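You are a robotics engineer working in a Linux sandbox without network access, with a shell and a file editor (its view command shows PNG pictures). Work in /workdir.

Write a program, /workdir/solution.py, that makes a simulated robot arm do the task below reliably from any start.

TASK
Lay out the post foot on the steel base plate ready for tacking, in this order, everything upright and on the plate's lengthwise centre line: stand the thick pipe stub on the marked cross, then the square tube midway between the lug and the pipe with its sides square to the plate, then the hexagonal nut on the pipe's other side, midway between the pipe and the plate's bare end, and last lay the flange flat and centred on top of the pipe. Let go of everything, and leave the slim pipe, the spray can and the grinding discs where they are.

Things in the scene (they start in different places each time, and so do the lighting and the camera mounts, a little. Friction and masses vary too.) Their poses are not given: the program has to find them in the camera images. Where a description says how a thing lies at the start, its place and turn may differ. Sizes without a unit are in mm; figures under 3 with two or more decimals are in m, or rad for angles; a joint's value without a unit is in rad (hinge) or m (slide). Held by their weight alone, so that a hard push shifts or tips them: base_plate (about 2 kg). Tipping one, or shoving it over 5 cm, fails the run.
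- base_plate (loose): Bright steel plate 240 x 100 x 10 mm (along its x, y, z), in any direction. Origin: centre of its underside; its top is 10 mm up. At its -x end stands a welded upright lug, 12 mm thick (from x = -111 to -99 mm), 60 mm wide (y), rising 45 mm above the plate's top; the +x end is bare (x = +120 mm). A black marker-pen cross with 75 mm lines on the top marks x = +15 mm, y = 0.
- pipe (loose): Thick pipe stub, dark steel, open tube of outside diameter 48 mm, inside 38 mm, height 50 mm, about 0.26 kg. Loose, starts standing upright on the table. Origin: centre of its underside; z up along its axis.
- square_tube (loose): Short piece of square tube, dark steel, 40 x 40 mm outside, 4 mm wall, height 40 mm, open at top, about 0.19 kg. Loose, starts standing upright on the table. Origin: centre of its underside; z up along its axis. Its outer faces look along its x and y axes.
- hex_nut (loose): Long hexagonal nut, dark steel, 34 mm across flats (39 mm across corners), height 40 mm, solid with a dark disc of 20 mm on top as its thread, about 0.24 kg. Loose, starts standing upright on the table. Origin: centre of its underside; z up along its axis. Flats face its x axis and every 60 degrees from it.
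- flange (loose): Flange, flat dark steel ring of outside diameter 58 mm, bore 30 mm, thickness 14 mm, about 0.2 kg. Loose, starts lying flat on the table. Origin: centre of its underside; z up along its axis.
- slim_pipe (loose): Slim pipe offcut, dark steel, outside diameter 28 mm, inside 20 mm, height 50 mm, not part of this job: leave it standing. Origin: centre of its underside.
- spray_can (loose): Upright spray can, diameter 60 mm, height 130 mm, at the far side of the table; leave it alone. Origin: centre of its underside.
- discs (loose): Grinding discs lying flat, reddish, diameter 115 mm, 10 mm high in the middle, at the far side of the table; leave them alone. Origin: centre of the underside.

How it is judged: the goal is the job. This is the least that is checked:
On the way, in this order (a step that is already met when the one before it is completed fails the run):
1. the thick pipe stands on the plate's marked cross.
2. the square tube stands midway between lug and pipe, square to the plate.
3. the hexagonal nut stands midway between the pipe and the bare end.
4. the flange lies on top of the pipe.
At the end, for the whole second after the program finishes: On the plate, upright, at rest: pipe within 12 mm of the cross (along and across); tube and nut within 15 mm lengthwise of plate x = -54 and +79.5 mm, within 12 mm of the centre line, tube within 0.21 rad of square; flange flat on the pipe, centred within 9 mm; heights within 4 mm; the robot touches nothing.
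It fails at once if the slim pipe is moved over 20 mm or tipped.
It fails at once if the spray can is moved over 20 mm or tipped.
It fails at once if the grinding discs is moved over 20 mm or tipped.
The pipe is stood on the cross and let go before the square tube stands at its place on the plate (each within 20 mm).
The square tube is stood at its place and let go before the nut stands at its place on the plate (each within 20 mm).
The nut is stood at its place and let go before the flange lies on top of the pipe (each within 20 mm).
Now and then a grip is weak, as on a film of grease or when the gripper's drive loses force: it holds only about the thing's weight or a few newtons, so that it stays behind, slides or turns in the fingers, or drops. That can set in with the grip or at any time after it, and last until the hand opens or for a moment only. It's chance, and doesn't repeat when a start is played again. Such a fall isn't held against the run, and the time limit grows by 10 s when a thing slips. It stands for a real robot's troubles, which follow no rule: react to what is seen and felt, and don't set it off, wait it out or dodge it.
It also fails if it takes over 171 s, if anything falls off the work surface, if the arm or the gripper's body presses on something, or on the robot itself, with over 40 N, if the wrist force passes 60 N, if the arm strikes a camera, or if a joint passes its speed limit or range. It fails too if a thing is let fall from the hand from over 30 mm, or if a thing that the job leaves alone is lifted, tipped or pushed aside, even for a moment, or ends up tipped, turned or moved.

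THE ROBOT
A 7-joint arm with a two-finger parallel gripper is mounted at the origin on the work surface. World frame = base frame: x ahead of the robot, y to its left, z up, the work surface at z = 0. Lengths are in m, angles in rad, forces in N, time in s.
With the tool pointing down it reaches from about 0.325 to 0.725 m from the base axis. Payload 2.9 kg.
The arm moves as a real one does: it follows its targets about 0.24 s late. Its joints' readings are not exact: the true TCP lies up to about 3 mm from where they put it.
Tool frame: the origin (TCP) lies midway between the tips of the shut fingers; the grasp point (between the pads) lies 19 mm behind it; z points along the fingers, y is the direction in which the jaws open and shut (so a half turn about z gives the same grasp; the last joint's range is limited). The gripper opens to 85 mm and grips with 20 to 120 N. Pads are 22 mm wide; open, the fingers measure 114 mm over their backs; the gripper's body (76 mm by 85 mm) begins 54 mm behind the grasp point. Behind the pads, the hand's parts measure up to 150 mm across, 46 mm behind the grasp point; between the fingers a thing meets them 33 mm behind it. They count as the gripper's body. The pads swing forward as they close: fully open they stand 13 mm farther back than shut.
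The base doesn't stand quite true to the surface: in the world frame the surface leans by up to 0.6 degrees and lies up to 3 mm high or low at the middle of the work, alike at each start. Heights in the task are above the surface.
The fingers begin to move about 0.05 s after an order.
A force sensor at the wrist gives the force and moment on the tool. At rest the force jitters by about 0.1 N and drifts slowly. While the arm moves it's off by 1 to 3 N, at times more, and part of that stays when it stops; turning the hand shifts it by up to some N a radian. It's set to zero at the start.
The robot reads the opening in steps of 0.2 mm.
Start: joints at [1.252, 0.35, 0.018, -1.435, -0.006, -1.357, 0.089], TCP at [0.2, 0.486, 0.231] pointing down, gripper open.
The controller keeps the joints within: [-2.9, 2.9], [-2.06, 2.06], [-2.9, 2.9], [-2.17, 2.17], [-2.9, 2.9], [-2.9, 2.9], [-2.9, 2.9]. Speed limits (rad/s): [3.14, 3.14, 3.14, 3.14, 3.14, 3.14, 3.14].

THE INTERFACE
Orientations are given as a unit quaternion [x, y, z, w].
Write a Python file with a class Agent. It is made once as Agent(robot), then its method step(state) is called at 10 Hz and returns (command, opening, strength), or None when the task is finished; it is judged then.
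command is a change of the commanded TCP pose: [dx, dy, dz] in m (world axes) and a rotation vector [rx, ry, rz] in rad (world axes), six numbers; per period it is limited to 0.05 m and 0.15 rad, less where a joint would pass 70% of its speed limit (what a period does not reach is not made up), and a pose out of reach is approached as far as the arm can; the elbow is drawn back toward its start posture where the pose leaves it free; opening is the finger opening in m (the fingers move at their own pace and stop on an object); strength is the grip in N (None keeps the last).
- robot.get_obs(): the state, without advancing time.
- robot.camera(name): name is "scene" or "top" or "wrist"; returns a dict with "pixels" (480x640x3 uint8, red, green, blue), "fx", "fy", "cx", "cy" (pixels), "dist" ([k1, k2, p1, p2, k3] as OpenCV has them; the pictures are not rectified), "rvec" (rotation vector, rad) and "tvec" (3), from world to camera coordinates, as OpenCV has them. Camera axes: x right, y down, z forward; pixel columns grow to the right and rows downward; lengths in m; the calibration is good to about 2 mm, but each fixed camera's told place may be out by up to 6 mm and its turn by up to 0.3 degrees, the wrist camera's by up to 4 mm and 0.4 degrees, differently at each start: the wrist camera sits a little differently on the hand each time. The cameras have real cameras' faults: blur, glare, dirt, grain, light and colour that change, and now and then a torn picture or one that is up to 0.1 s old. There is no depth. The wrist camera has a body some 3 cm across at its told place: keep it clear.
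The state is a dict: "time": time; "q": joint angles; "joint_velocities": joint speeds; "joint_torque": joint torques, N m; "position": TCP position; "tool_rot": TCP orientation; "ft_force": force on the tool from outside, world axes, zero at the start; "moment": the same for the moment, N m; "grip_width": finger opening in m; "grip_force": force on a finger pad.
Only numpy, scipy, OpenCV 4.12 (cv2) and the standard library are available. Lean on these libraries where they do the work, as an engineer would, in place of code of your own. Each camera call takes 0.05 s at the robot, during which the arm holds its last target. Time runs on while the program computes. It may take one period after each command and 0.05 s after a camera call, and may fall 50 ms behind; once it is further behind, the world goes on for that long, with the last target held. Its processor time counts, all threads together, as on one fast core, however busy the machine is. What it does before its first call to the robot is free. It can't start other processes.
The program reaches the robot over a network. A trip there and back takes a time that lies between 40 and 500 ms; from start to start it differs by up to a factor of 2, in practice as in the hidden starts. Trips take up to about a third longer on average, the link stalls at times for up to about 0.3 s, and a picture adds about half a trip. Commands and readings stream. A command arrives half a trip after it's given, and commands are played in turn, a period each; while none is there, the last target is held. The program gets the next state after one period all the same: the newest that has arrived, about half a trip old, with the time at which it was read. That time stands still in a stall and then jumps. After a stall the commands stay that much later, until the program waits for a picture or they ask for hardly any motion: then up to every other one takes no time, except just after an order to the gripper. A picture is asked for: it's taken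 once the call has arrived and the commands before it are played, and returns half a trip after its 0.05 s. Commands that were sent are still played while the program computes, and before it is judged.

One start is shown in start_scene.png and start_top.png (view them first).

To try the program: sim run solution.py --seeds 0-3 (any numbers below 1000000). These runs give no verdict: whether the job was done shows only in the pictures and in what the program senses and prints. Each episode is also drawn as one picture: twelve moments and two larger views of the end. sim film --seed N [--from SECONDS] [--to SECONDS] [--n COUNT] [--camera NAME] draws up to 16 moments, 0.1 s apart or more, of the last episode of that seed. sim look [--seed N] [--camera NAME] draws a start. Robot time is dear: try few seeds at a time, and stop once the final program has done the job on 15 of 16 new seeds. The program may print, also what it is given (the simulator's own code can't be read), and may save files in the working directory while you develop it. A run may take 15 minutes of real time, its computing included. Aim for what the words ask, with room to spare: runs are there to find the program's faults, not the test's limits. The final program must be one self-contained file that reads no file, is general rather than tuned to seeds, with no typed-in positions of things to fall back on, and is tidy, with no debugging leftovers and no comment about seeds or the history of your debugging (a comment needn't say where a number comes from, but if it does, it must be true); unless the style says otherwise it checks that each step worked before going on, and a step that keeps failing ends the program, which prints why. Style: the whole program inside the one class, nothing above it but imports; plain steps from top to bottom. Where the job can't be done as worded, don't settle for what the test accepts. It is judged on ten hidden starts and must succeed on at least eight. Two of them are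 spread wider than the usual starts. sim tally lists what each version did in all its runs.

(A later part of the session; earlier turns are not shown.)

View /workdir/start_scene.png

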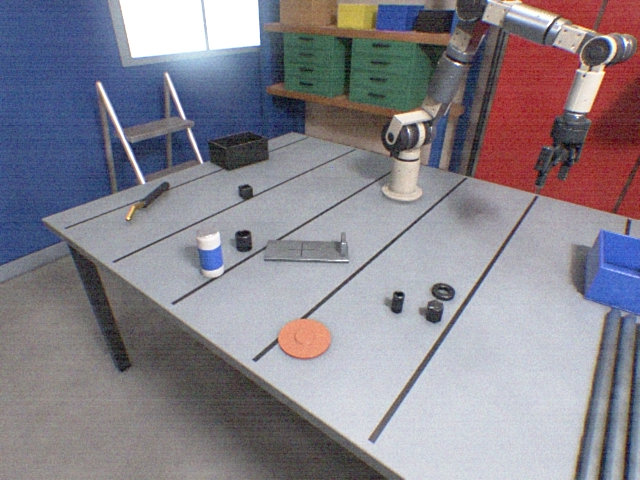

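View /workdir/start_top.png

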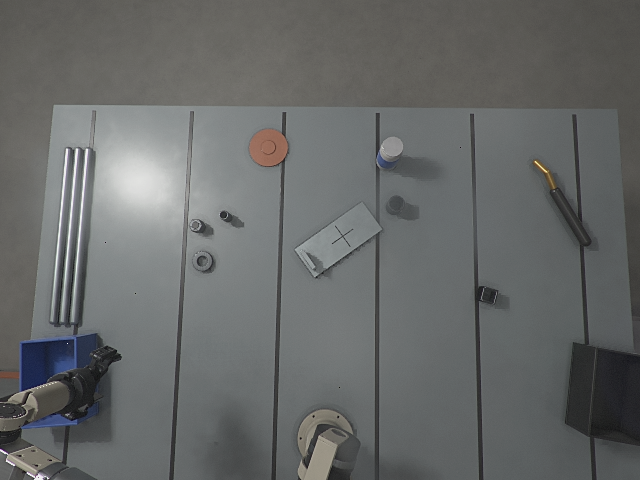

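```bash
cd /workdir; cat > dev/vis.py <<'E'
import cv2
import numpy as np
from scipy import ndimage
from scipy.optimize import linear_sum_assignment
from scipy.spatial.transform import Rotation


class Agent:
    # name: (sides, 0 if round; outer width; inner width; height)
    SHAPES = {
        "pipe": (0, 0.048, 0.038, 0.050),
        "tube": (4, 0.040, 0.032, 0.040),
        "nut": (6, 0.034, 0.0, 0.040),
        "flange": (0, 0.058, 0.030, 0.014),
        "slim pipe": (0, 0.028, 0.020, 0.050),
    }
    PLATE_TOP = 0.010
    CROSS_X = 0.015

    def make_view(self, name, shot):
        rot = cv2.Rodrigues(np.asarray(shot["rvec"], float))[0]
        grey = shot["pixels"].astype(np.float32).mean(axis=2)
        log = np.log(cv2.GaussianBlur(grey, (0, 0), 1.2 if name == "wrist" else 0.7) + 10)
        gx, gy = (cv2.Sobel(log, cv2.CV_32F, i, 1 - i, scale=1 / 8) for i in (1, 0))
        power = gx * gx + gy * gy
        floor = 0.008 ** 2 + 4 * np.median(power[::4, ::4])
        scale = np.sqrt(cv2.GaussianBlur(power, (0, 0), 3.0 if name == "wrist" else 2.0) + floor)
        free = np.ones_like(grey)
        if name == "wrist":
            free[292:] = 0
            free[292:385, 282:452] = 1
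        return {
            "name": name, "pixels": shot["pixels"], "log": log, "rot": rot,
            "eye": -rot.T @ np.asarray(shot["tvec"], float),
            "matrix": np.array([[shot["fx"], 0, shot["cx"]], [0, shot["fy"], shot["cy"]], [0, 0, 1]]),
            "dist": np.asarray(shot["dist"], float),
            "edges": cv2.merge([free * gx / scale, free * gy / scale, free]),
        }

    def project(self, view, points):
        local = (np.reshape(points, (-1, 3)) - view["eye"]) @ view["rot"].T
        local[:, 2] = np.maximum(local[:, 2], 0.6 * np.hypot(local[:, 0], local[:, 1]))
        pixels, jac = cv2.projectPoints(local, np.zeros(3), np.zeros(3), view["matrix"], view["dist"])
        return pixels[:, 0], jac[:, 3:6].reshape(-1, 2, 3) @ view["rot"]

    def rectify(self, view, image, xs, ys, z):
        coarse = np.stack(np.meshgrid(xs, ys, [z], indexing="ij"), -1)
        pixels = self.project(view, coarse)[0].reshape(len(xs), len(ys), 2).astype(np.float32)
        return cv2.remap(image, pixels, None, cv2.INTER_LINEAR, borderMode=cv2.BORDER_REPLICATE)

    def ring(self, sides, width, z):
        n = sides or 32
        angles = (np.arange(n) - 0.5) * 2 * np.pi / n
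        radius = width / 2 / np.cos(np.pi / n)
        return np.c_[radius * np.cos(angles), radius * np.sin(angles), np.full(n, z)]

    def part_edges(self, name, eye):
        sides, outer, inner, height = self.SHAPES[name]
        low, top = self.ring(sides, outer, 0), self.ring(sides, outer, height)
        low_next, top_next = np.roll(low, -1, 0), np.roll(top, -1, 0)
        middle = (low + low_next) / 2
        front = np.sum(middle * (eye - middle), axis=1) > 0
        before = np.roll(front, 1)
        edges = [(top[~front], top_next[~front], 1), (top[front], top_next[front], 0),
                 (low[front], low_next[front], 1),
                 (top[front & ~before], low[front & ~before], 1),
                 (low[before & ~front], top[before & ~front], 1)]
        if inner:
            bore = self.ring(sides, inner, height)
            edges.append((bore, np.roll(bore, -1, 0), 0))
        return edges

    def plate_edges(self, eye):
        z, x = self.PLATE_TOP, self.CROSS_X
        signs = np.array([[1, 1, 0], [-1, 1, 0], [-1, -1, 0], [1, -1, 0]])
        half = 0.0035 * np.linalg.norm(eye) + 0.001
        boxes = [((0, 0, z), (0.12, 0.05, 0), 0), ((-0.105, 0, z + 0.045), (0.006, 0.03, 0), 0),
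                 ((x, 0, z), (0.0375, half, 0), 1), ((x, 0, z), (half, 0.0375, 0), 1)]
        rings = [(centre + signs * size, dark) for centre, size, dark in boxes]
        return [(ring, np.roll(ring, -1, 0), dark) for ring, dark in rings]

    def model_points(self, view, name, position, turn):
        eye = turn.T @ (view["eye"] - position)
        edges = self.plate_edges(eye) if name == "plate" else self.part_edges(name, eye)
        start, end = (np.concatenate([e[i] for e in edges]) for i in (0, 1))
        dark = np.concatenate([np.full(len(e[0]), e[2] > 0) for e in edges])
        counts = np.ceil(np.linalg.norm(end - start, axis=1) / 0.006).astype(int)
        edge = np.repeat(np.arange(len(counts)), counts)
        along = (np.arange(len(edge)) - (np.cumsum(counts) - counts)[edge] + 0.5) / counts[edge]
        points = start[edge] + along[:, None] * (end - start)[edge]
        steps = ((end - start) / counts[:, None])[edge]
        return points @ turn.T + position, steps @ turn.T, dark[edge]

    def match(self, view, name, position, turn, shifts):
        points, steps, dark = self.model_points(view, name, position, turn)
        pixels, jac = self.project(view, points)
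        tangent = np.einsum("nij,nj->ni", jac, steps)
        weight = np.linalg.norm(tangent, axis=1) + 1e-9
        tx, ty = (tangent / weight[:, None]).T.astype(np.float32)
        where = (shifts @ jac.reshape(-1, 3).T).reshape(len(shifts), -1, 2) + pixels
        gx, gy, free = cv2.split(cv2.remap(view["edges"], where.astype(np.float32), None, cv2.INTER_LINEAR))
        across = gy * tx - gx * ty
        fit = np.where(dark, across, np.abs(across)) - np.abs(gx * tx + gy * ty)
        weight /= weight.sum()
        return fit @ weight, free @ weight

    def fit(self, views, name, pose, reach, yaw_reach=None, passes=3):
        sides = 1 if name == "plate" else self.SHAPES[name][0]
        step = 0.004 if views[0]["name"] != "wrist" else 0.002
        if yaw_reach is None or not sides:
            yaw_reach = np.pi / sides if sides else 0
        yaw_step = 0.04 if name == "plate" else 0.17
        pose = np.array(pose, float)
        for _ in range(passes):
            line = step * np.arange(-round(reach / step), round(reach / step) + 1)
            shifts = np.stack(np.meshgrid(line, line, [0]), -1).reshape(-1, 3)
            count = round(yaw_reach / yaw_step)
            yaws = pose[3] + yaw_step * np.arange(-count, count + 1)
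            scores = []
            for yaw in yaws:
                turn = Rotation.from_rotvec([0, 0, yaw]).as_matrix()
                total, seen = np.sum([self.match(v, name, pose[:3], turn, shifts) for v in views], axis=0)
                scores.append(total / np.maximum(seen, 0.8))
            i, j = np.unravel_index(np.argmax(scores), np.shape(scores))
            pose = np.r_[pose[:3] + shifts[j], yaws[i]]
            reach, step, yaw_reach, yaw_step = step, step / 2, min(yaw_reach, yaw_step / 2), yaw_step / 2
        return pose, scores[i][j]

    def find_plate(self, top, scene):
        xs, ys = np.arange(0.25, 0.78, 0.0025), np.arange(-0.32, 0.32, 0.0025)
        flat = self.rectify(top, top["log"], xs, ys, self.PLATE_TOP)
        lines = cv2.morphologyEx(flat, cv2.MORPH_BLACKHAT, np.ones((5, 5)))
        u, v = np.mgrid[-16:17, -16:17]
        angles = np.arange(0, np.pi / 2, 0.1)
        votes = []
        for angle in angles:
            arms = []
            for a in angle + np.arange(4) * np.pi / 2:
                along, across = u * np.cos(a) + v * np.sin(a), v * np.cos(a) - u * np.sin(a)
                kernel = (np.abs(along - 8.5) < 6) * (np.exp(-across ** 2 / 1.5) - 0.33 * np.exp(-across ** 2 / 13.5))
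                arms.append(cv2.filter2D(lines, -1, kernel))
            votes.append(np.min(arms, axis=0))
        best = np.max(votes, axis=0)
        fits = []
        for i, j in self.peaks(best, 15, 3):
            for yaw in angles[np.argmax(np.array(votes)[:, i, j])] + np.arange(4) * np.pi / 2:
                guess = [xs[i] - self.CROSS_X * np.cos(yaw), ys[j] - self.CROSS_X * np.sin(yaw), 0, yaw]
                pose, score = self.fit([top], "plate", guess, 0.004, 0.04, 2)
                fits.append((score + self.fit([scene], "plate", pose, 0.012, 0, 2)[1], pose))
        self.dbg=sorted([round(f[0],2) for f in fits])[::-1][:3], [round(float(best[i,j]),2) for i,j in self.peaks(best,15,2)]
        return max(fits, key=lambda f: f[0])

    def peaks(self, image, size, count):
        found = np.argwhere(image == ndimage.maximum_filter(image, size))
        return found[np.argsort(-image[tuple(found.T)])[:count]]

    def find_blobs(self, top, scene, plate):
        xs, ys = np.arange(0.15, 0.78, 0.004), np.arange(-0.56, 0.56, 0.004)
        darkness = []
        for view in (top, scene):
            dark = cv2.morphologyEx(view["log"], cv2.MORPH_BLACKHAT, np.ones((35, 35)))
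            dark = cv2.morphologyEx(dark, cv2.MORPH_OPEN, cv2.getStructuringElement(cv2.MORPH_ELLIPSE, (5, 5)))
            flat = self.rectify(view, dark, xs, ys, 0.015)
            darkness.append(cv2.GaussianBlur(flat, (0, 0), 3))
        vote = darkness[0] * (0.25 + cv2.dilate(darkness[1], np.ones((3, 3))))
        x, y = np.meshgrid(xs, ys, indexing="ij")
        c, s = np.cos(plate[3]), np.sin(plate[3])
        u, v = (x - plate[0]) * c + (y - plate[1]) * s, (y - plate[1]) * c - (x - plate[0]) * s
        vote[(np.abs(u) < 0.135) & (np.abs(v) < 0.065)] = 0
        vote[np.abs(np.hypot(x, y) - 0.525) > 0.235] = 0
        self.vote=vote
        return [(np.array([xs[i], ys[j], 0, 0]),vote[i,j]) for i, j in self.peaks(vote, 11, 10)]
E
cat > dev/t1.py <<'E'
import sys,pickle,glob,time;sys.path.insert(0,'dev')
from vis import *
cv2.setNumThreads(1)
np.set_printoptions(precision=3,suppress=True,linewidth=200)
A=Agent()
for f in sorted(glob.glob('data/s??.pkl')):
    log,p=pickle.load(open(f,'rb'))
    t=time.time()
    V=[A.make_view(c['name'],c) for c in p]; top,scene=V[:2]; W=V[4:7]
    t1=time.time(); s,plate=A.find_plate(top,scene); t2=time.time()
    print(f,plate,A.dbg,round(t1-t,2),round(t2-t1,2))
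    for w in W: q,s=A.fit([w],'plate',plate,.016,.04); print('    ',q,round(s,2))
    t=time.time(); B=A.find_blobs(top,scene,plate); print(time.time()-t)
    for b,vt in B:
        r=[]
        for n in A.SHAPES:
            q,s=A.fit([top],n,b,.016,passes=2); q2,s2=A.fit([scene],n,q,.012,0,passes=2)
            q3,s3=A.fit(W,n,b,.024,passes=2)
            r.append((s,s2,s3))
        r=np.array(r).T.round(2)
        print('  ',b[:2],'%.3f'%vt,r[0],r[1],r[2],list(A.SHAPES)[r.sum(0).argmax()])
    print(time.time()-t)
E
OMP_NUM_THREADS=1 python3 dev/t1.py
```

```text
data/s02.pkl [0.63  0.043 0.    3.722] ([np.float64(1.51), np.float64(0.99), np.float64(0.33)], [2.32, 0.31]) 0.13 0.4
     [0.618 0.044 0.    3.732] 0.78
     [0.621 0.042 0.    3.722] 0.91
     [0.621 0.039 0.    3.712] 0.75
0.05094718933105469
   [0.55  0.276] 1.028 [0.75 0.47 0.54 0.62 0.46] [0.87 0.4  0.51 0.35 0.6 ] [0.7  0.38 0.34 0.38 0.35] pipe
   [ 0.498 -0.384] 0.823 [0.38 0.54 0.47 0.36 0.29] [0.37 0.48 0.56 0.19 0.29] [0.45 0.56 0.52 0.43 0.32] tube
   [0.386 0.34 ] 0.645 [0.44 0.41 0.87 0.34 0.44] [0.25 0.46 0.82 0.31 0.17] [0.35 0.33 0.65 0.43 0.44] nut
   [0.65  0.224] 0.586 [0.62 0.28 0.17 0.84 0.18] [ 0.27  0.2   0.13  0.8  -0.05] [0.21 0.21 0.12 0.72 0.04] flange
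   [ 0.558 -0.296] 0.460 [0.43 0.43 0.53 0.4  0.84] [0.39 0.12 0.34 0.06 0.52] [0.3  0.3  0.52 0.34 0.8 ] slim pipe
   [ 0.738 -0.18 ] 0.095 [0.05 0.17 0.24 0.05 0.21] [0.18 0.29 0.54 0.25 0.24] [0.01 0.01 0.01 0.08 0.  ] nut
   [0.726 0.028] 0.061 [0.04 0.25 0.14 0.07 0.23] [ 0.01 -0.05  0.09  0.05 -0.03] [0.   0.02 0.   0.01 0.  ] nut
   [0.73 0.14] 0.056 [0.08 0.15 0.16 0.05 0.09] [-0.07 -0.02 -0.11  0.03  0.01] [0.04 0.11 0.11 0.21 0.08] flange
   [0.662 0.144] 0.048 [0.01 0.02 0.13 0.02 0.09] [ 0.    0.02 -0.03 -0.15 -0.02] [ 0.05  0.13  0.03 -0.04  0.05] tube
   [ 0.258 -0.136] 0.042 [0.   0.19 0.03 0.02 0.02] [-0.1  -0.02 -0.11  0.04 -0.13] [0.03 0.06 0.04 0.01 0.03] tube
2.1565470695495605
data/s03.pkl [ 0.454 -0.012  0.     0.52 ] ([np.float64(1.57), np.float64(1.1), np.float64(0.17)], [2.46, 0.45]) 0.11 0.39
     [ 0.45  -0.004  0.     0.51 ] 0.66
     [ 0.453 -0.007  0.     0.52 ] 1.08
     [ 0.456 -0.009  0.     0.51 ] 0.59
0.061675310134887695
   [0.462 0.2  ] 0.944 [0.83 0.41 0.52 0.57 0.39] [0.77 0.4  0.55 0.29 0.66] [0.76 0.42 0.54 0.43 0.35] pipe
   [0.642 0.224] 0.914 [0.42 0.71 0.39 0.44 0.32] [0.55 0.78 0.67 0.29 0.46] [0.42 0.67 0.36 0.38 0.17] tube
   [0.53  0.292] 0.576 [0.28 0.28 0.44 0.24 0.85] [0.17 0.15 0.41 0.14 0.76] [0.19 0.22 0.41 0.23 0.65] slim pipe
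   [ 0.614 -0.316] 0.512 [0.6  0.37 0.48 0.91 0.23] [0.26 0.33 0.32 0.75 0.12] [0.33 0.34 0.34 0.74 0.16] flange
   [ 0.366 -0.308] 0.500 [0.56 0.45 0.98 0.5  0.39] [0.34 0.3  0.82 0.2  0.58] [0.48 0.4  0.95 0.54 0.41] nut
   [ 0.346 -0.096] 0.160 [0.21 0.21 0.37 0.1  0.19] [ 0.01 -0.03 -0.12  0.3   0.08] [0.03 0.16 0.04 0.25 0.04] flange
   [ 0.73  -0.208] 0.039 [ 0.06  0.15  0.18 -0.01  0.2 ] [-0.06  0.29  0.26 -0.16  0.21] [0.02 0.02 0.02 0.03 0.  ] nut
   [0.55  0.136] 0.037 [0.08 0.16 0.06 0.1  0.01] [ 0.   -0.01 -0.02 -0.02 -0.08] [ 0.    0.05 -0.01  0.   -0.03] tube
   [0.31  0.136] 0.037 [0.03 0.15 0.07 0.06 0.02] [-0.08  0.   -0.07 -0.08 -0.1 ] [-0.02  0.07 -0.02  0.01 -0.05] tube
   [0.186 0.416] 0.037 [0.03 0.17 0.06 0.06 0.03] [-0.03 -0.01 -0.01 -0.03 -0.02] [0.03 0.18 0.13 0.04 0.04] tube
2.019662857055664
data/s04.pkl [0.546 0.002 0.    3.662] ([np.float64(1.53), np.float64(1.04), np.float64(0.24)], [2.21, 0.4]) 0.09 0.36
     [0.547 0.011 0.    3.662] 0.84
     [0.55  0.003 0.    3.662] 0.89
     [ 0.55  -0.002  0.     3.652] 0.99
0.05732369422912598
   [0.494 0.388] 1.096 [0.86 0.52 0.56 0.58 0.45] [0.95 0.38 0.41 0.33 0.52] [0.65 0.39 0.47 0.51 0.38] pipe
   [0.478 0.264] 0.773 [0.47 0.59 0.35 0.48 0.36] [0.53 0.8  0.74 0.37 0.46] [0.35 0.51 0.42 0.42 0.25] tube
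   [0.67 0.2 ] 0.581 [0.45 0.43 0.83 0.35 0.42] [0.19 0.38 0.95 0.21 0.59] [0.28 0.33 0.54 0.45 0.36] nut
   [ 0.422 -0.192] 0.498 [0.6  0.4  0.38 1.01 0.24] [0.23 0.35 0.26 0.79 0.05] [0.29 0.23 0.23 0.68 0.08] flange
   [ 0.614 -0.244] 0.480 [0.41 0.37 0.52 0.43 0.95] [0.25 0.3  0.41 0.15 0.91] [0.16 0.27 0.43 0.35 0.51] slim pipe
   [ 0.646 -0.016] 0.110 [0.15 0.22 0.16 0.15 0.17] [-0.05 -0.02 -0.11  0.04 -0.09] [0.15 0.23 0.05 0.09 0.09] tube
   [0.746 0.144] 0.071 [0.03 0.18 0.04 0.07 0.03] [-0.07 -0.01 -0.1  -0.01 -0.09] [0.   0.06 0.02 0.06 0.  ] tube
   [ 0.734 -0.196] 0.041 [0.09 0.27 0.3  0.11 0.27] [-0.06  0.03  0.2  -0.17  0.26] [0.   0.   0.01 0.07 0.  ] slim pipe
   [ 0.15  -0.412] 0.036 [-0.    0.15  0.08  0.05  0.01] [-0.15 -0.08 -0.16  0.08 -0.15] [0.01 0.05 0.01 0.01 0.01] flange
   [0.322 0.14 ] 0.035 [0.07 0.17 0.09 0.09 0.07] [-0.07  0.02 -0.05 -0.13 -0.08] [-0.01  0.07  0.    0.01 -0.01] tube
2.089928150177002
data/s05.pkl [ 0.555 -0.033  0.     4.932] ([np.float64(1.35), np.float64(0.96), np.float64(0.24)], [2.04, 0.35]) 0.1 0.4
     [ 0.558 -0.028  0.     4.942] 0.78
     [ 0.561 -0.033  0.     4.932] 0.89
     [ 0.561 -0.041  0.     4.932] 1.17
0.059470415115356445
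   [0.446 0.408] 1.003 [0.8  0.46 0.58 0.59 0.52] [0.68 0.43 0.35 0.23 0.46] [0.65 0.41 0.56 0.6  0.47] pipe
   [0.594 0.244] 0.673 [0.54 0.63 0.45 0.55 0.29] [0.44 0.84 0.4  0.48 0.04] [0.32 0.58 0.25 0.31 0.2 ] tube
   [0.354 0.316] 0.518 [0.34 0.37 0.5  0.31 0.87] [0.25 0.26 0.47 0.11 0.81] [0.33 0.34 0.48 0.34 0.71] slim pipe
   [ 0.482 -0.272] 0.434 [0.58 0.44 0.92 0.47 0.35] [0.3  0.26 0.81 0.16 0.63] [0.31 0.29 0.53 0.37 0.15] nut
   [ 0.502 -0.396] 0.414 [0.41 0.34 0.4  0.74 0.32] [0.21 0.28 0.18 0.66 0.04] [0.44 0.36 0.34 0.77 0.55] flange
   [ 0.738 -0.176] 0.277 [0.15 0.2  0.19 0.25 0.2 ] [0.14 0.09 0.28 0.25 0.27] [0.02 0.06 0.04 0.09 0.01] flange
   [ 0.678 -0.288] 0.084 [0.31 0.26 0.27 0.41 0.29] [ 0.15  0.08  0.05 -0.13  0.07] [0.08 0.1  0.14 0.21 0.09] pipe
   [0.474 0.024] 0.084 [0.11 0.18 0.38 0.03 0.3 ] [ 0.05 -0.03 -0.07  0.01  0.09] [0.11 0.24 0.19 0.07 0.1 ] nut
   [0.714 0.14 ] 0.055 [0.04 0.16 0.07 0.11 0.07] [-0.01  0.09 -0.02 -0.01 -0.04] [0.   0.1  0.06 0.08 0.05] tube
   [ 0.51  -0.132] 0.050 [0.03 0.22 0.06 0.11 0.06] [-0.06 -0.02 -0.12  0.08 -0.09] [-0.01  0.04 -0.03  0.03  0.01] tube
2.180371046066284
data/s06.pkl [ 0.524 -0.035  0.     5.492] ([np.float64(1.76), np.float64(1.2), np.float64(0.38)], [2.06, 0.38]) 0.09 0.37
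     [ 0.525 -0.031  0.     5.502] 0.72
     [ 0.527 -0.032  0.     5.492] 1.14
     [ 0.527 -0.033  0.     5.492] 0.97
0.04838299751281738
   [0.326 0.376] 1.097 [0.77 0.4  0.42 0.55 0.41] [0.83 0.35 0.61 0.31 0.57] [0.75 0.36 0.5  0.44 0.45] pipe
   [ 0.502 -0.412] 0.761 [0.35 0.55 0.4  0.32 0.16] [0.42 0.71 0.49 0.31 0.3 ] [0.44 0.69 0.43 0.36 0.16] tube
   [0.646 0.36 ] 0.619 [0.3  0.37 0.42 0.33 0.87] [0.2  0.08 0.41 0.1  0.83] [0.07 0.11 0.13 0.14 0.08] slim pipe
   [0.59  0.172] 0.489 [0.44 0.38 0.77 0.35 0.26] [0.15 0.25 0.68 0.28 0.42] [0.27 0.24 0.67 0.32 0.24] nut
   [ 0.47  -0.276] 0.474 [0.58 0.35 0.41 0.96 0.29] [0.28 0.36 0.33 0.8  0.12] [0.27 0.27 0.26 0.73 0.09] flange
   [ 0.618 -0.136] 0.079 [0.05 0.12 0.11 0.02 0.11] [-0.   -0.    0.02 -0.03  0.09] [0.05 0.11 0.06 0.02 0.03] slim pipe
   [ 0.174 -0.416] 0.064 [ 0.02  0.07  0.06  0.02 -0.02] [0.12 0.21 0.07 0.09 0.02] [0.02 0.11 0.05 0.05 0.  ] tube
   [ 0.53  -0.136] 0.061 [0.15 0.24 0.26 0.02 0.12] [-0.12 -0.11 -0.06  0.03 -0.12] [-0.02  0.04 -0.04  0.03 -0.03] tube
   [0.51  0.072] 0.055 [0.02 0.2  0.11 0.06 0.04] [ 0.09  0.2   0.14  0.1  -0.08] [-0.08 -0.02 -0.08 -0.01 -0.04] tube
   [0.446 0.14 ] 0.054 [0.06 0.17 0.07 0.09 0.01] [ 0.04  0.09 -0.03  0.   -0.05] [-0.    0.04 -0.03  0.   -0.06] tube
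1.9924068450927734
data/s07.pkl [0.512 0.057 0.    4.562] ([np.float64(1.61), np.float64(1.17), np.float64(0.28)], [2.07, 0.65]) 0.11 0.43
     [0.51  0.063 0.    4.552] 0.95
     [0.511 0.062 0.    4.562] 1.16
     [0.511 0.06  0.    4.552] 0.66
0.054808616638183594
   [0.53  0.324] 0.896 [0.51 0.84 0.53 0.49 0.39] [0.49 0.87 0.44 0.33 0.23] [0.46 0.76 0.4  0.37 0.24] tube
   [ 0.606 -0.268] 0.881 [0.85 0.46 0.64 0.81 0.45] [0.92 0.67 0.64 0.31 0.7 ] [0.82 0.42 0.35 0.39 0.29] pipe
   [0.346 0.28 ] 0.552 [0.62 0.41 0.27 0.91 0.17] [0.21 0.26 0.23 0.71 0.04] [0.6  0.37 0.37 0.85 0.33] flange
   [0.622 0.292] 0.508 [0.44 0.39 0.94 0.35 0.39] [0.13 0.19 0.85 0.28 0.41] [0.39 0.4  0.92 0.31 0.46] nut
   [ 0.454 -0.312] 0.411 [0.42 0.41 0.45 0.45 0.99] [0.28 0.09 0.46 0.2  0.85] [0.28 0.25 0.48 0.36 0.86] slim pipe
   [ 0.734 -0.196] 0.053 [0.08 0.22 0.23 0.17 0.28] [-0.11 -0.19  0.52 -0.05  0.2 ] [0.01 0.02 0.02 0.03 0.01] nut
   [0.458 0.136] 0.043 [0.17 0.29 0.13 0.14 0.05] [-0.01 -0.03 -0.02 -0.12  0.  ] [ 0.03  0.13  0.03  0.08 -0.02] tube
   [0.59  0.136] 0.043 [ 0.11  0.27  0.24 -0.    0.1 ] [0.12 0.1  0.06 0.02 0.17] [0.08 0.14 0.13 0.03 0.06] tube
   [ 0.746 -0.14 ] 0.034 [-0.04  0.1   0.03 -0.03 -0.  ] [-0.16 -0.14  0.04  0.12 -0.01] [0.03 0.11 0.02 0.08 0.01] flange
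   [0.614 0.416] 0.033 [ 0.03  0.18  0.08  0.04 -0.  ] [-0.04 -0.01 -0.02 -0.01 -0.02] [0. 0. 0. 0. 0.] tube
2.103254795074463
data/s08.pkl [0.478 0.03  0.    1.811] ([np.float64(1.85), np.float64(1.41), np.float64(0.35)], [1.87, 0.25]) 0.09 0.43
     [0.474 0.035 0.    1.801] 0.9
     [0.478 0.034 0.    1.811] 1.21
     [0.48  0.031 0.    1.801] 0.67
0.06397056579589844
   [0.362 0.296] 1.092 [0.89 0.58 0.5  0.59 0.43] [0.81 0.41 0.5  0.27 0.72] [0.69 0.42 0.65 0.81 0.65] pipe
   [ 0.582 -0.324] 0.789 [0.56 0.85 0.44 0.56 0.33] [0.49 0.6  0.52 0.27 0.18] [0.56 0.88 0.5  0.48 0.33] tube
   [0.542 0.24 ] 0.614 [0.58 0.35 0.3  0.94 0.35] [0.32 0.23 0.05 0.78 0.02] [0.22 0.28 0.18 0.72 0.09] flange
   [0.598 0.308] 0.597 [0.31 0.32 0.43 0.27 0.82] [0.01 0.03 0.29 0.16 0.71] [0.27 0.31 0.4  0.24 0.72] slim pipe
   [ 0.306 -0.36 ] 0.372 [0.5  0.49 1.03 0.5  0.29] [0.32 0.3  0.62 0.1  0.61] [0.47 0.36 0.92 0.48 0.36] nut
   [ 0.518 -0.108] 0.174 [0.16 0.3  0.22 0.19 0.11] [0.18 0.1  0.18 0.16 0.26] [ 0.07  0.17  0.07  0.18 -0.02] tube
   [ 0.726 -0.22 ] 0.132 [0.04 0.13 0.19 0.08 0.26] [0.19 0.28 0.47 0.02 0.54] [0.01 0.01 0.02 0.03 0.02] slim pipe
   [0.522 0.136] 0.043 [0.13 0.26 0.19 0.13 0.09] [0.12 0.13 0.1  0.   0.14] [0.08 0.21 0.08 0.03 0.04] tube
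   [0.662 0.14 ] 0.036 [0.05 0.14 0.12 0.08 0.04] [-0.01  0.04 -0.07 -0.05 -0.02] [0.05 0.1  0.06 0.03 0.06] tube
   [ 0.714 -0.14 ] 0.034 [ 0.03  0.15  0.08  0.01 -0.02] [0.05 0.08 0.03 0.08 0.01] [0.04 0.12 0.07 0.06 0.06] tube
2.090484142303467
data/s09.pkl [ 0.59  -0.072  0.     1.751] ([np.float64(1.65), np.float64(1.2), np.float64(0.42)], [2.38, 0.41]) 0.1 0.43
     [ 0.584 -0.07   0.     1.751] 0.42
     [ 0.585 -0.075  0.     1.741] 1.03
     [ 0.584 -0.077  0.     1.741] 1.07
0.04211997985839844
   [ 0.354 -0.368] 0.973 [0.89 0.54 0.61 0.63 0.36] [0.77 0.36 0.71 0.2  0.67] [0.96 0.49 0.56 0.7  0.51] pipe
   [0.398 0.348] 0.583 [0.41 0.39 0.74 0.34 0.31] [0.34 0.31 0.9  0.43 0.48] [0.4  0.35 0.64 0.44 0.25] nut
   [0.554 0.336] 0.531 [0.53 0.64 0.5  0.53 0.3 ] [0.48 0.73 0.47 0.31 0.38] [0.46 0.74 0.4  0.39 0.32] tube
   [ 0.466 -0.352] 0.514 [0.45 0.33 0.39 0.83 0.42] [0.34 0.35 0.24 0.65 0.13] [0.58 0.41 0.39 0.87 0.36] flange
   [0.618 0.3  ] 0.405 [0.26 0.26 0.4  0.18 0.84] [0.16 0.1  0.35 0.16 0.78] [0.17 0.23 0.36 0.04 0.84] slim pipe
   [ 0.73 -0.16] 0.327 [0.09 0.27 0.2  0.2  0.17] [0.06 0.26 0.41 0.2  0.27] [0.15 0.16 0.2  0.17 0.13] nut
   [ 0.594 -0.212] 0.152 [0.26 0.22 0.17 0.35 0.1 ] [0.1  0.09 0.05 0.08 0.12] [0.17 0.21 0.2  0.19 0.08] flange
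   [0.15 0.42] 0.058 [ 0.01  0.18  0.05  0.02 -0.01] [-0.1  -0.03 -0.07 -0.07 -0.05] [0.   0.07 0.01 0.   0.  ] tube
   [0.674 0.148] 0.056 [0.05 0.17 0.07 0.05 0.06] [ 0.03  0.01 -0.03  0.04 -0.02] [0.17 0.17 0.14 0.13 0.11] tube
   [0.242 0.42 ] 0.053 [ 0.04  0.2   0.05 -0.06 -0.03] [-0.1  -0.02 -0.07 -0.05 -0.05] [ 0.04  0.19  0.06  0.05 -0.03] tube
2.173133611679077
data/s10.pkl [0.464 0.049 0.    4.082] ([np.float64(1.6), np.float64(0.92), np.float64(0.22)], [2.35, 0.29]) 0.08 0.41
     [0.459 0.056 0.    4.072] 0.85
     [0.463 0.054 0.    4.082] 1.06
     [0.466 0.05  0.    4.082] 0.4
0.05050039291381836
   [0.618 0.304] 0.842 [0.81 0.46 0.52 0.63 0.52] [0.89 0.36 0.49 0.42 0.57] [0.6  0.35 0.26 0.4  0.18] pipe
   [ 0.466 -0.204] 0.677 [0.57 0.8  0.55 0.43 0.33] [0.41 0.76 0.6  0.31 0.24] [0.36 0.67 0.4  0.43 0.21] tube
   [0.37  0.328] 0.458 [0.34 0.38 0.55 0.33 0.47] [0.26 0.34 0.77 0.23 0.44] [0.36 0.38 0.55 0.47 0.36] nut
   [0.494 0.352] 0.414 [0.25 0.28 0.4  0.19 0.78] [0.15 0.13 0.45 0.14 0.79] [0.15 0.15 0.32 0.18 0.59] slim pipe
   [ 0.542 -0.24 ] 0.403 [0.58 0.4  0.44 0.94 0.29] [0.27 0.14 0.19 0.75 0.07] [0.3  0.26 0.18 0.65 0.07] flange
   [ 0.73  -0.208] 0.162 [0.17 0.23 0.28 0.06 0.22] [0.15 0.18 0.47 0.21 0.49] [0.02 0.03 0.04 0.04 0.03] nut
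   [0.554 0.06 ] 0.062 [0.03 0.15 0.16 0.03 0.22] [-0.01  0.01 -0.03 -0.09  0.06] [0.05 0.04 0.07 0.04 0.04] slim pipe
   [0.57 0.14] 0.053 [0.06 0.18 0.08 0.13 0.06] [ 0.11 -0.    0.01 -0.13  0.15] [ 0.03  0.06  0.02  0.   -0.06] tube
   [0.738 0.12 ] 0.032 [0.15 0.24 0.18 0.16 0.18] [-0.01  0.02 -0.09  0.07  0.15] [0.01 0.07 0.05 0.02 0.01] slim pipe
   [0.182 0.416] 0.031 [ 0.05  0.19  0.05  0.01 -0.01] [-0.11 -0.04 -0.04 -0.03 -0.05] [0.04 0.19 0.1  0.06 0.03] tube
2.185694694519043
data/s11.pkl [0.492 0.045 0.    3.322] ([np.float64(1.74), np.float64(1.17), np.float64(0.46)], [1.93, 0.28]) 0.1 0.37
     [0.496 0.047 0.    3.342] 0.86
     [0.497 0.045 0.    3.322] 1.11
     [0.497 0.039 0.    3.322] 0.37
0.04639387130737305
   [0.61  0.356] 0.418 [0.94 0.46 0.45 0.6  0.39] [0.82 0.32 0.53 0.37 0.54] [0.23 0.25 0.41 0.29 0.2 ] pipe
   [ 0.55 -0.36] 0.371 [0.56 0.34 0.42 0.99 0.44] [0.32 0.27 0.26 0.71 0.15] [0.49 0.38 0.43 0.86 0.4 ] flange
   [0.498 0.352] 0.364 [0.62 0.74 0.4  0.45 0.35] [0.33 0.81 0.43 0.49 0.33] [0.53 0.81 0.34 0.49 0.36] tube
   [0.354 0.224] 0.308 [0.52 0.47 0.82 0.38 0.37] [0.26 0.26 0.87 0.21 0.48] [0.5  0.39 0.95 0.41 0.45] nut
   [ 0.374 -0.34 ] 0.266 [0.46 0.45 0.54 0.53 1.  ] [0.25 0.17 0.47 0.11 0.83] [0.39 0.34 0.44 0.37 0.85] slim pipe
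   [ 0.586 -0.004] 0.065 [0.13 0.33 0.32 0.18 0.27] [-0.01  0.01  0.04  0.05 -0.08] [0.07 0.17 0.1  0.05 0.09] tube
   [0.706 0.168] 0.049 [0.15 0.15 0.26 0.09 0.17] [ 0.   -0.06  0.05  0.11  0.09] [0.2  0.16 0.1  0.15 0.13] nut
   [ 0.73  -0.208] 0.049 [0.23 0.39 0.46 0.14 0.23] [-0.03  0.04  0.22 -0.16  0.25] [0.02 0.02 0.03 0.02 0.02] nut
   [0.75 0.12] 0.044 [0.17 0.16 0.12 0.37 0.09] [0.03 0.08 0.19 0.28 0.06] [0.11 0.07 0.15 0.18 0.07] flange
   [0.718 0.112] 0.044 [0.21 0.2  0.33 0.17 0.22] [ 0.09  0.04  0.21  0.11 -0.04] [0.11 0.1  0.15 0.14 0.07] nut
2.018893003463745
```

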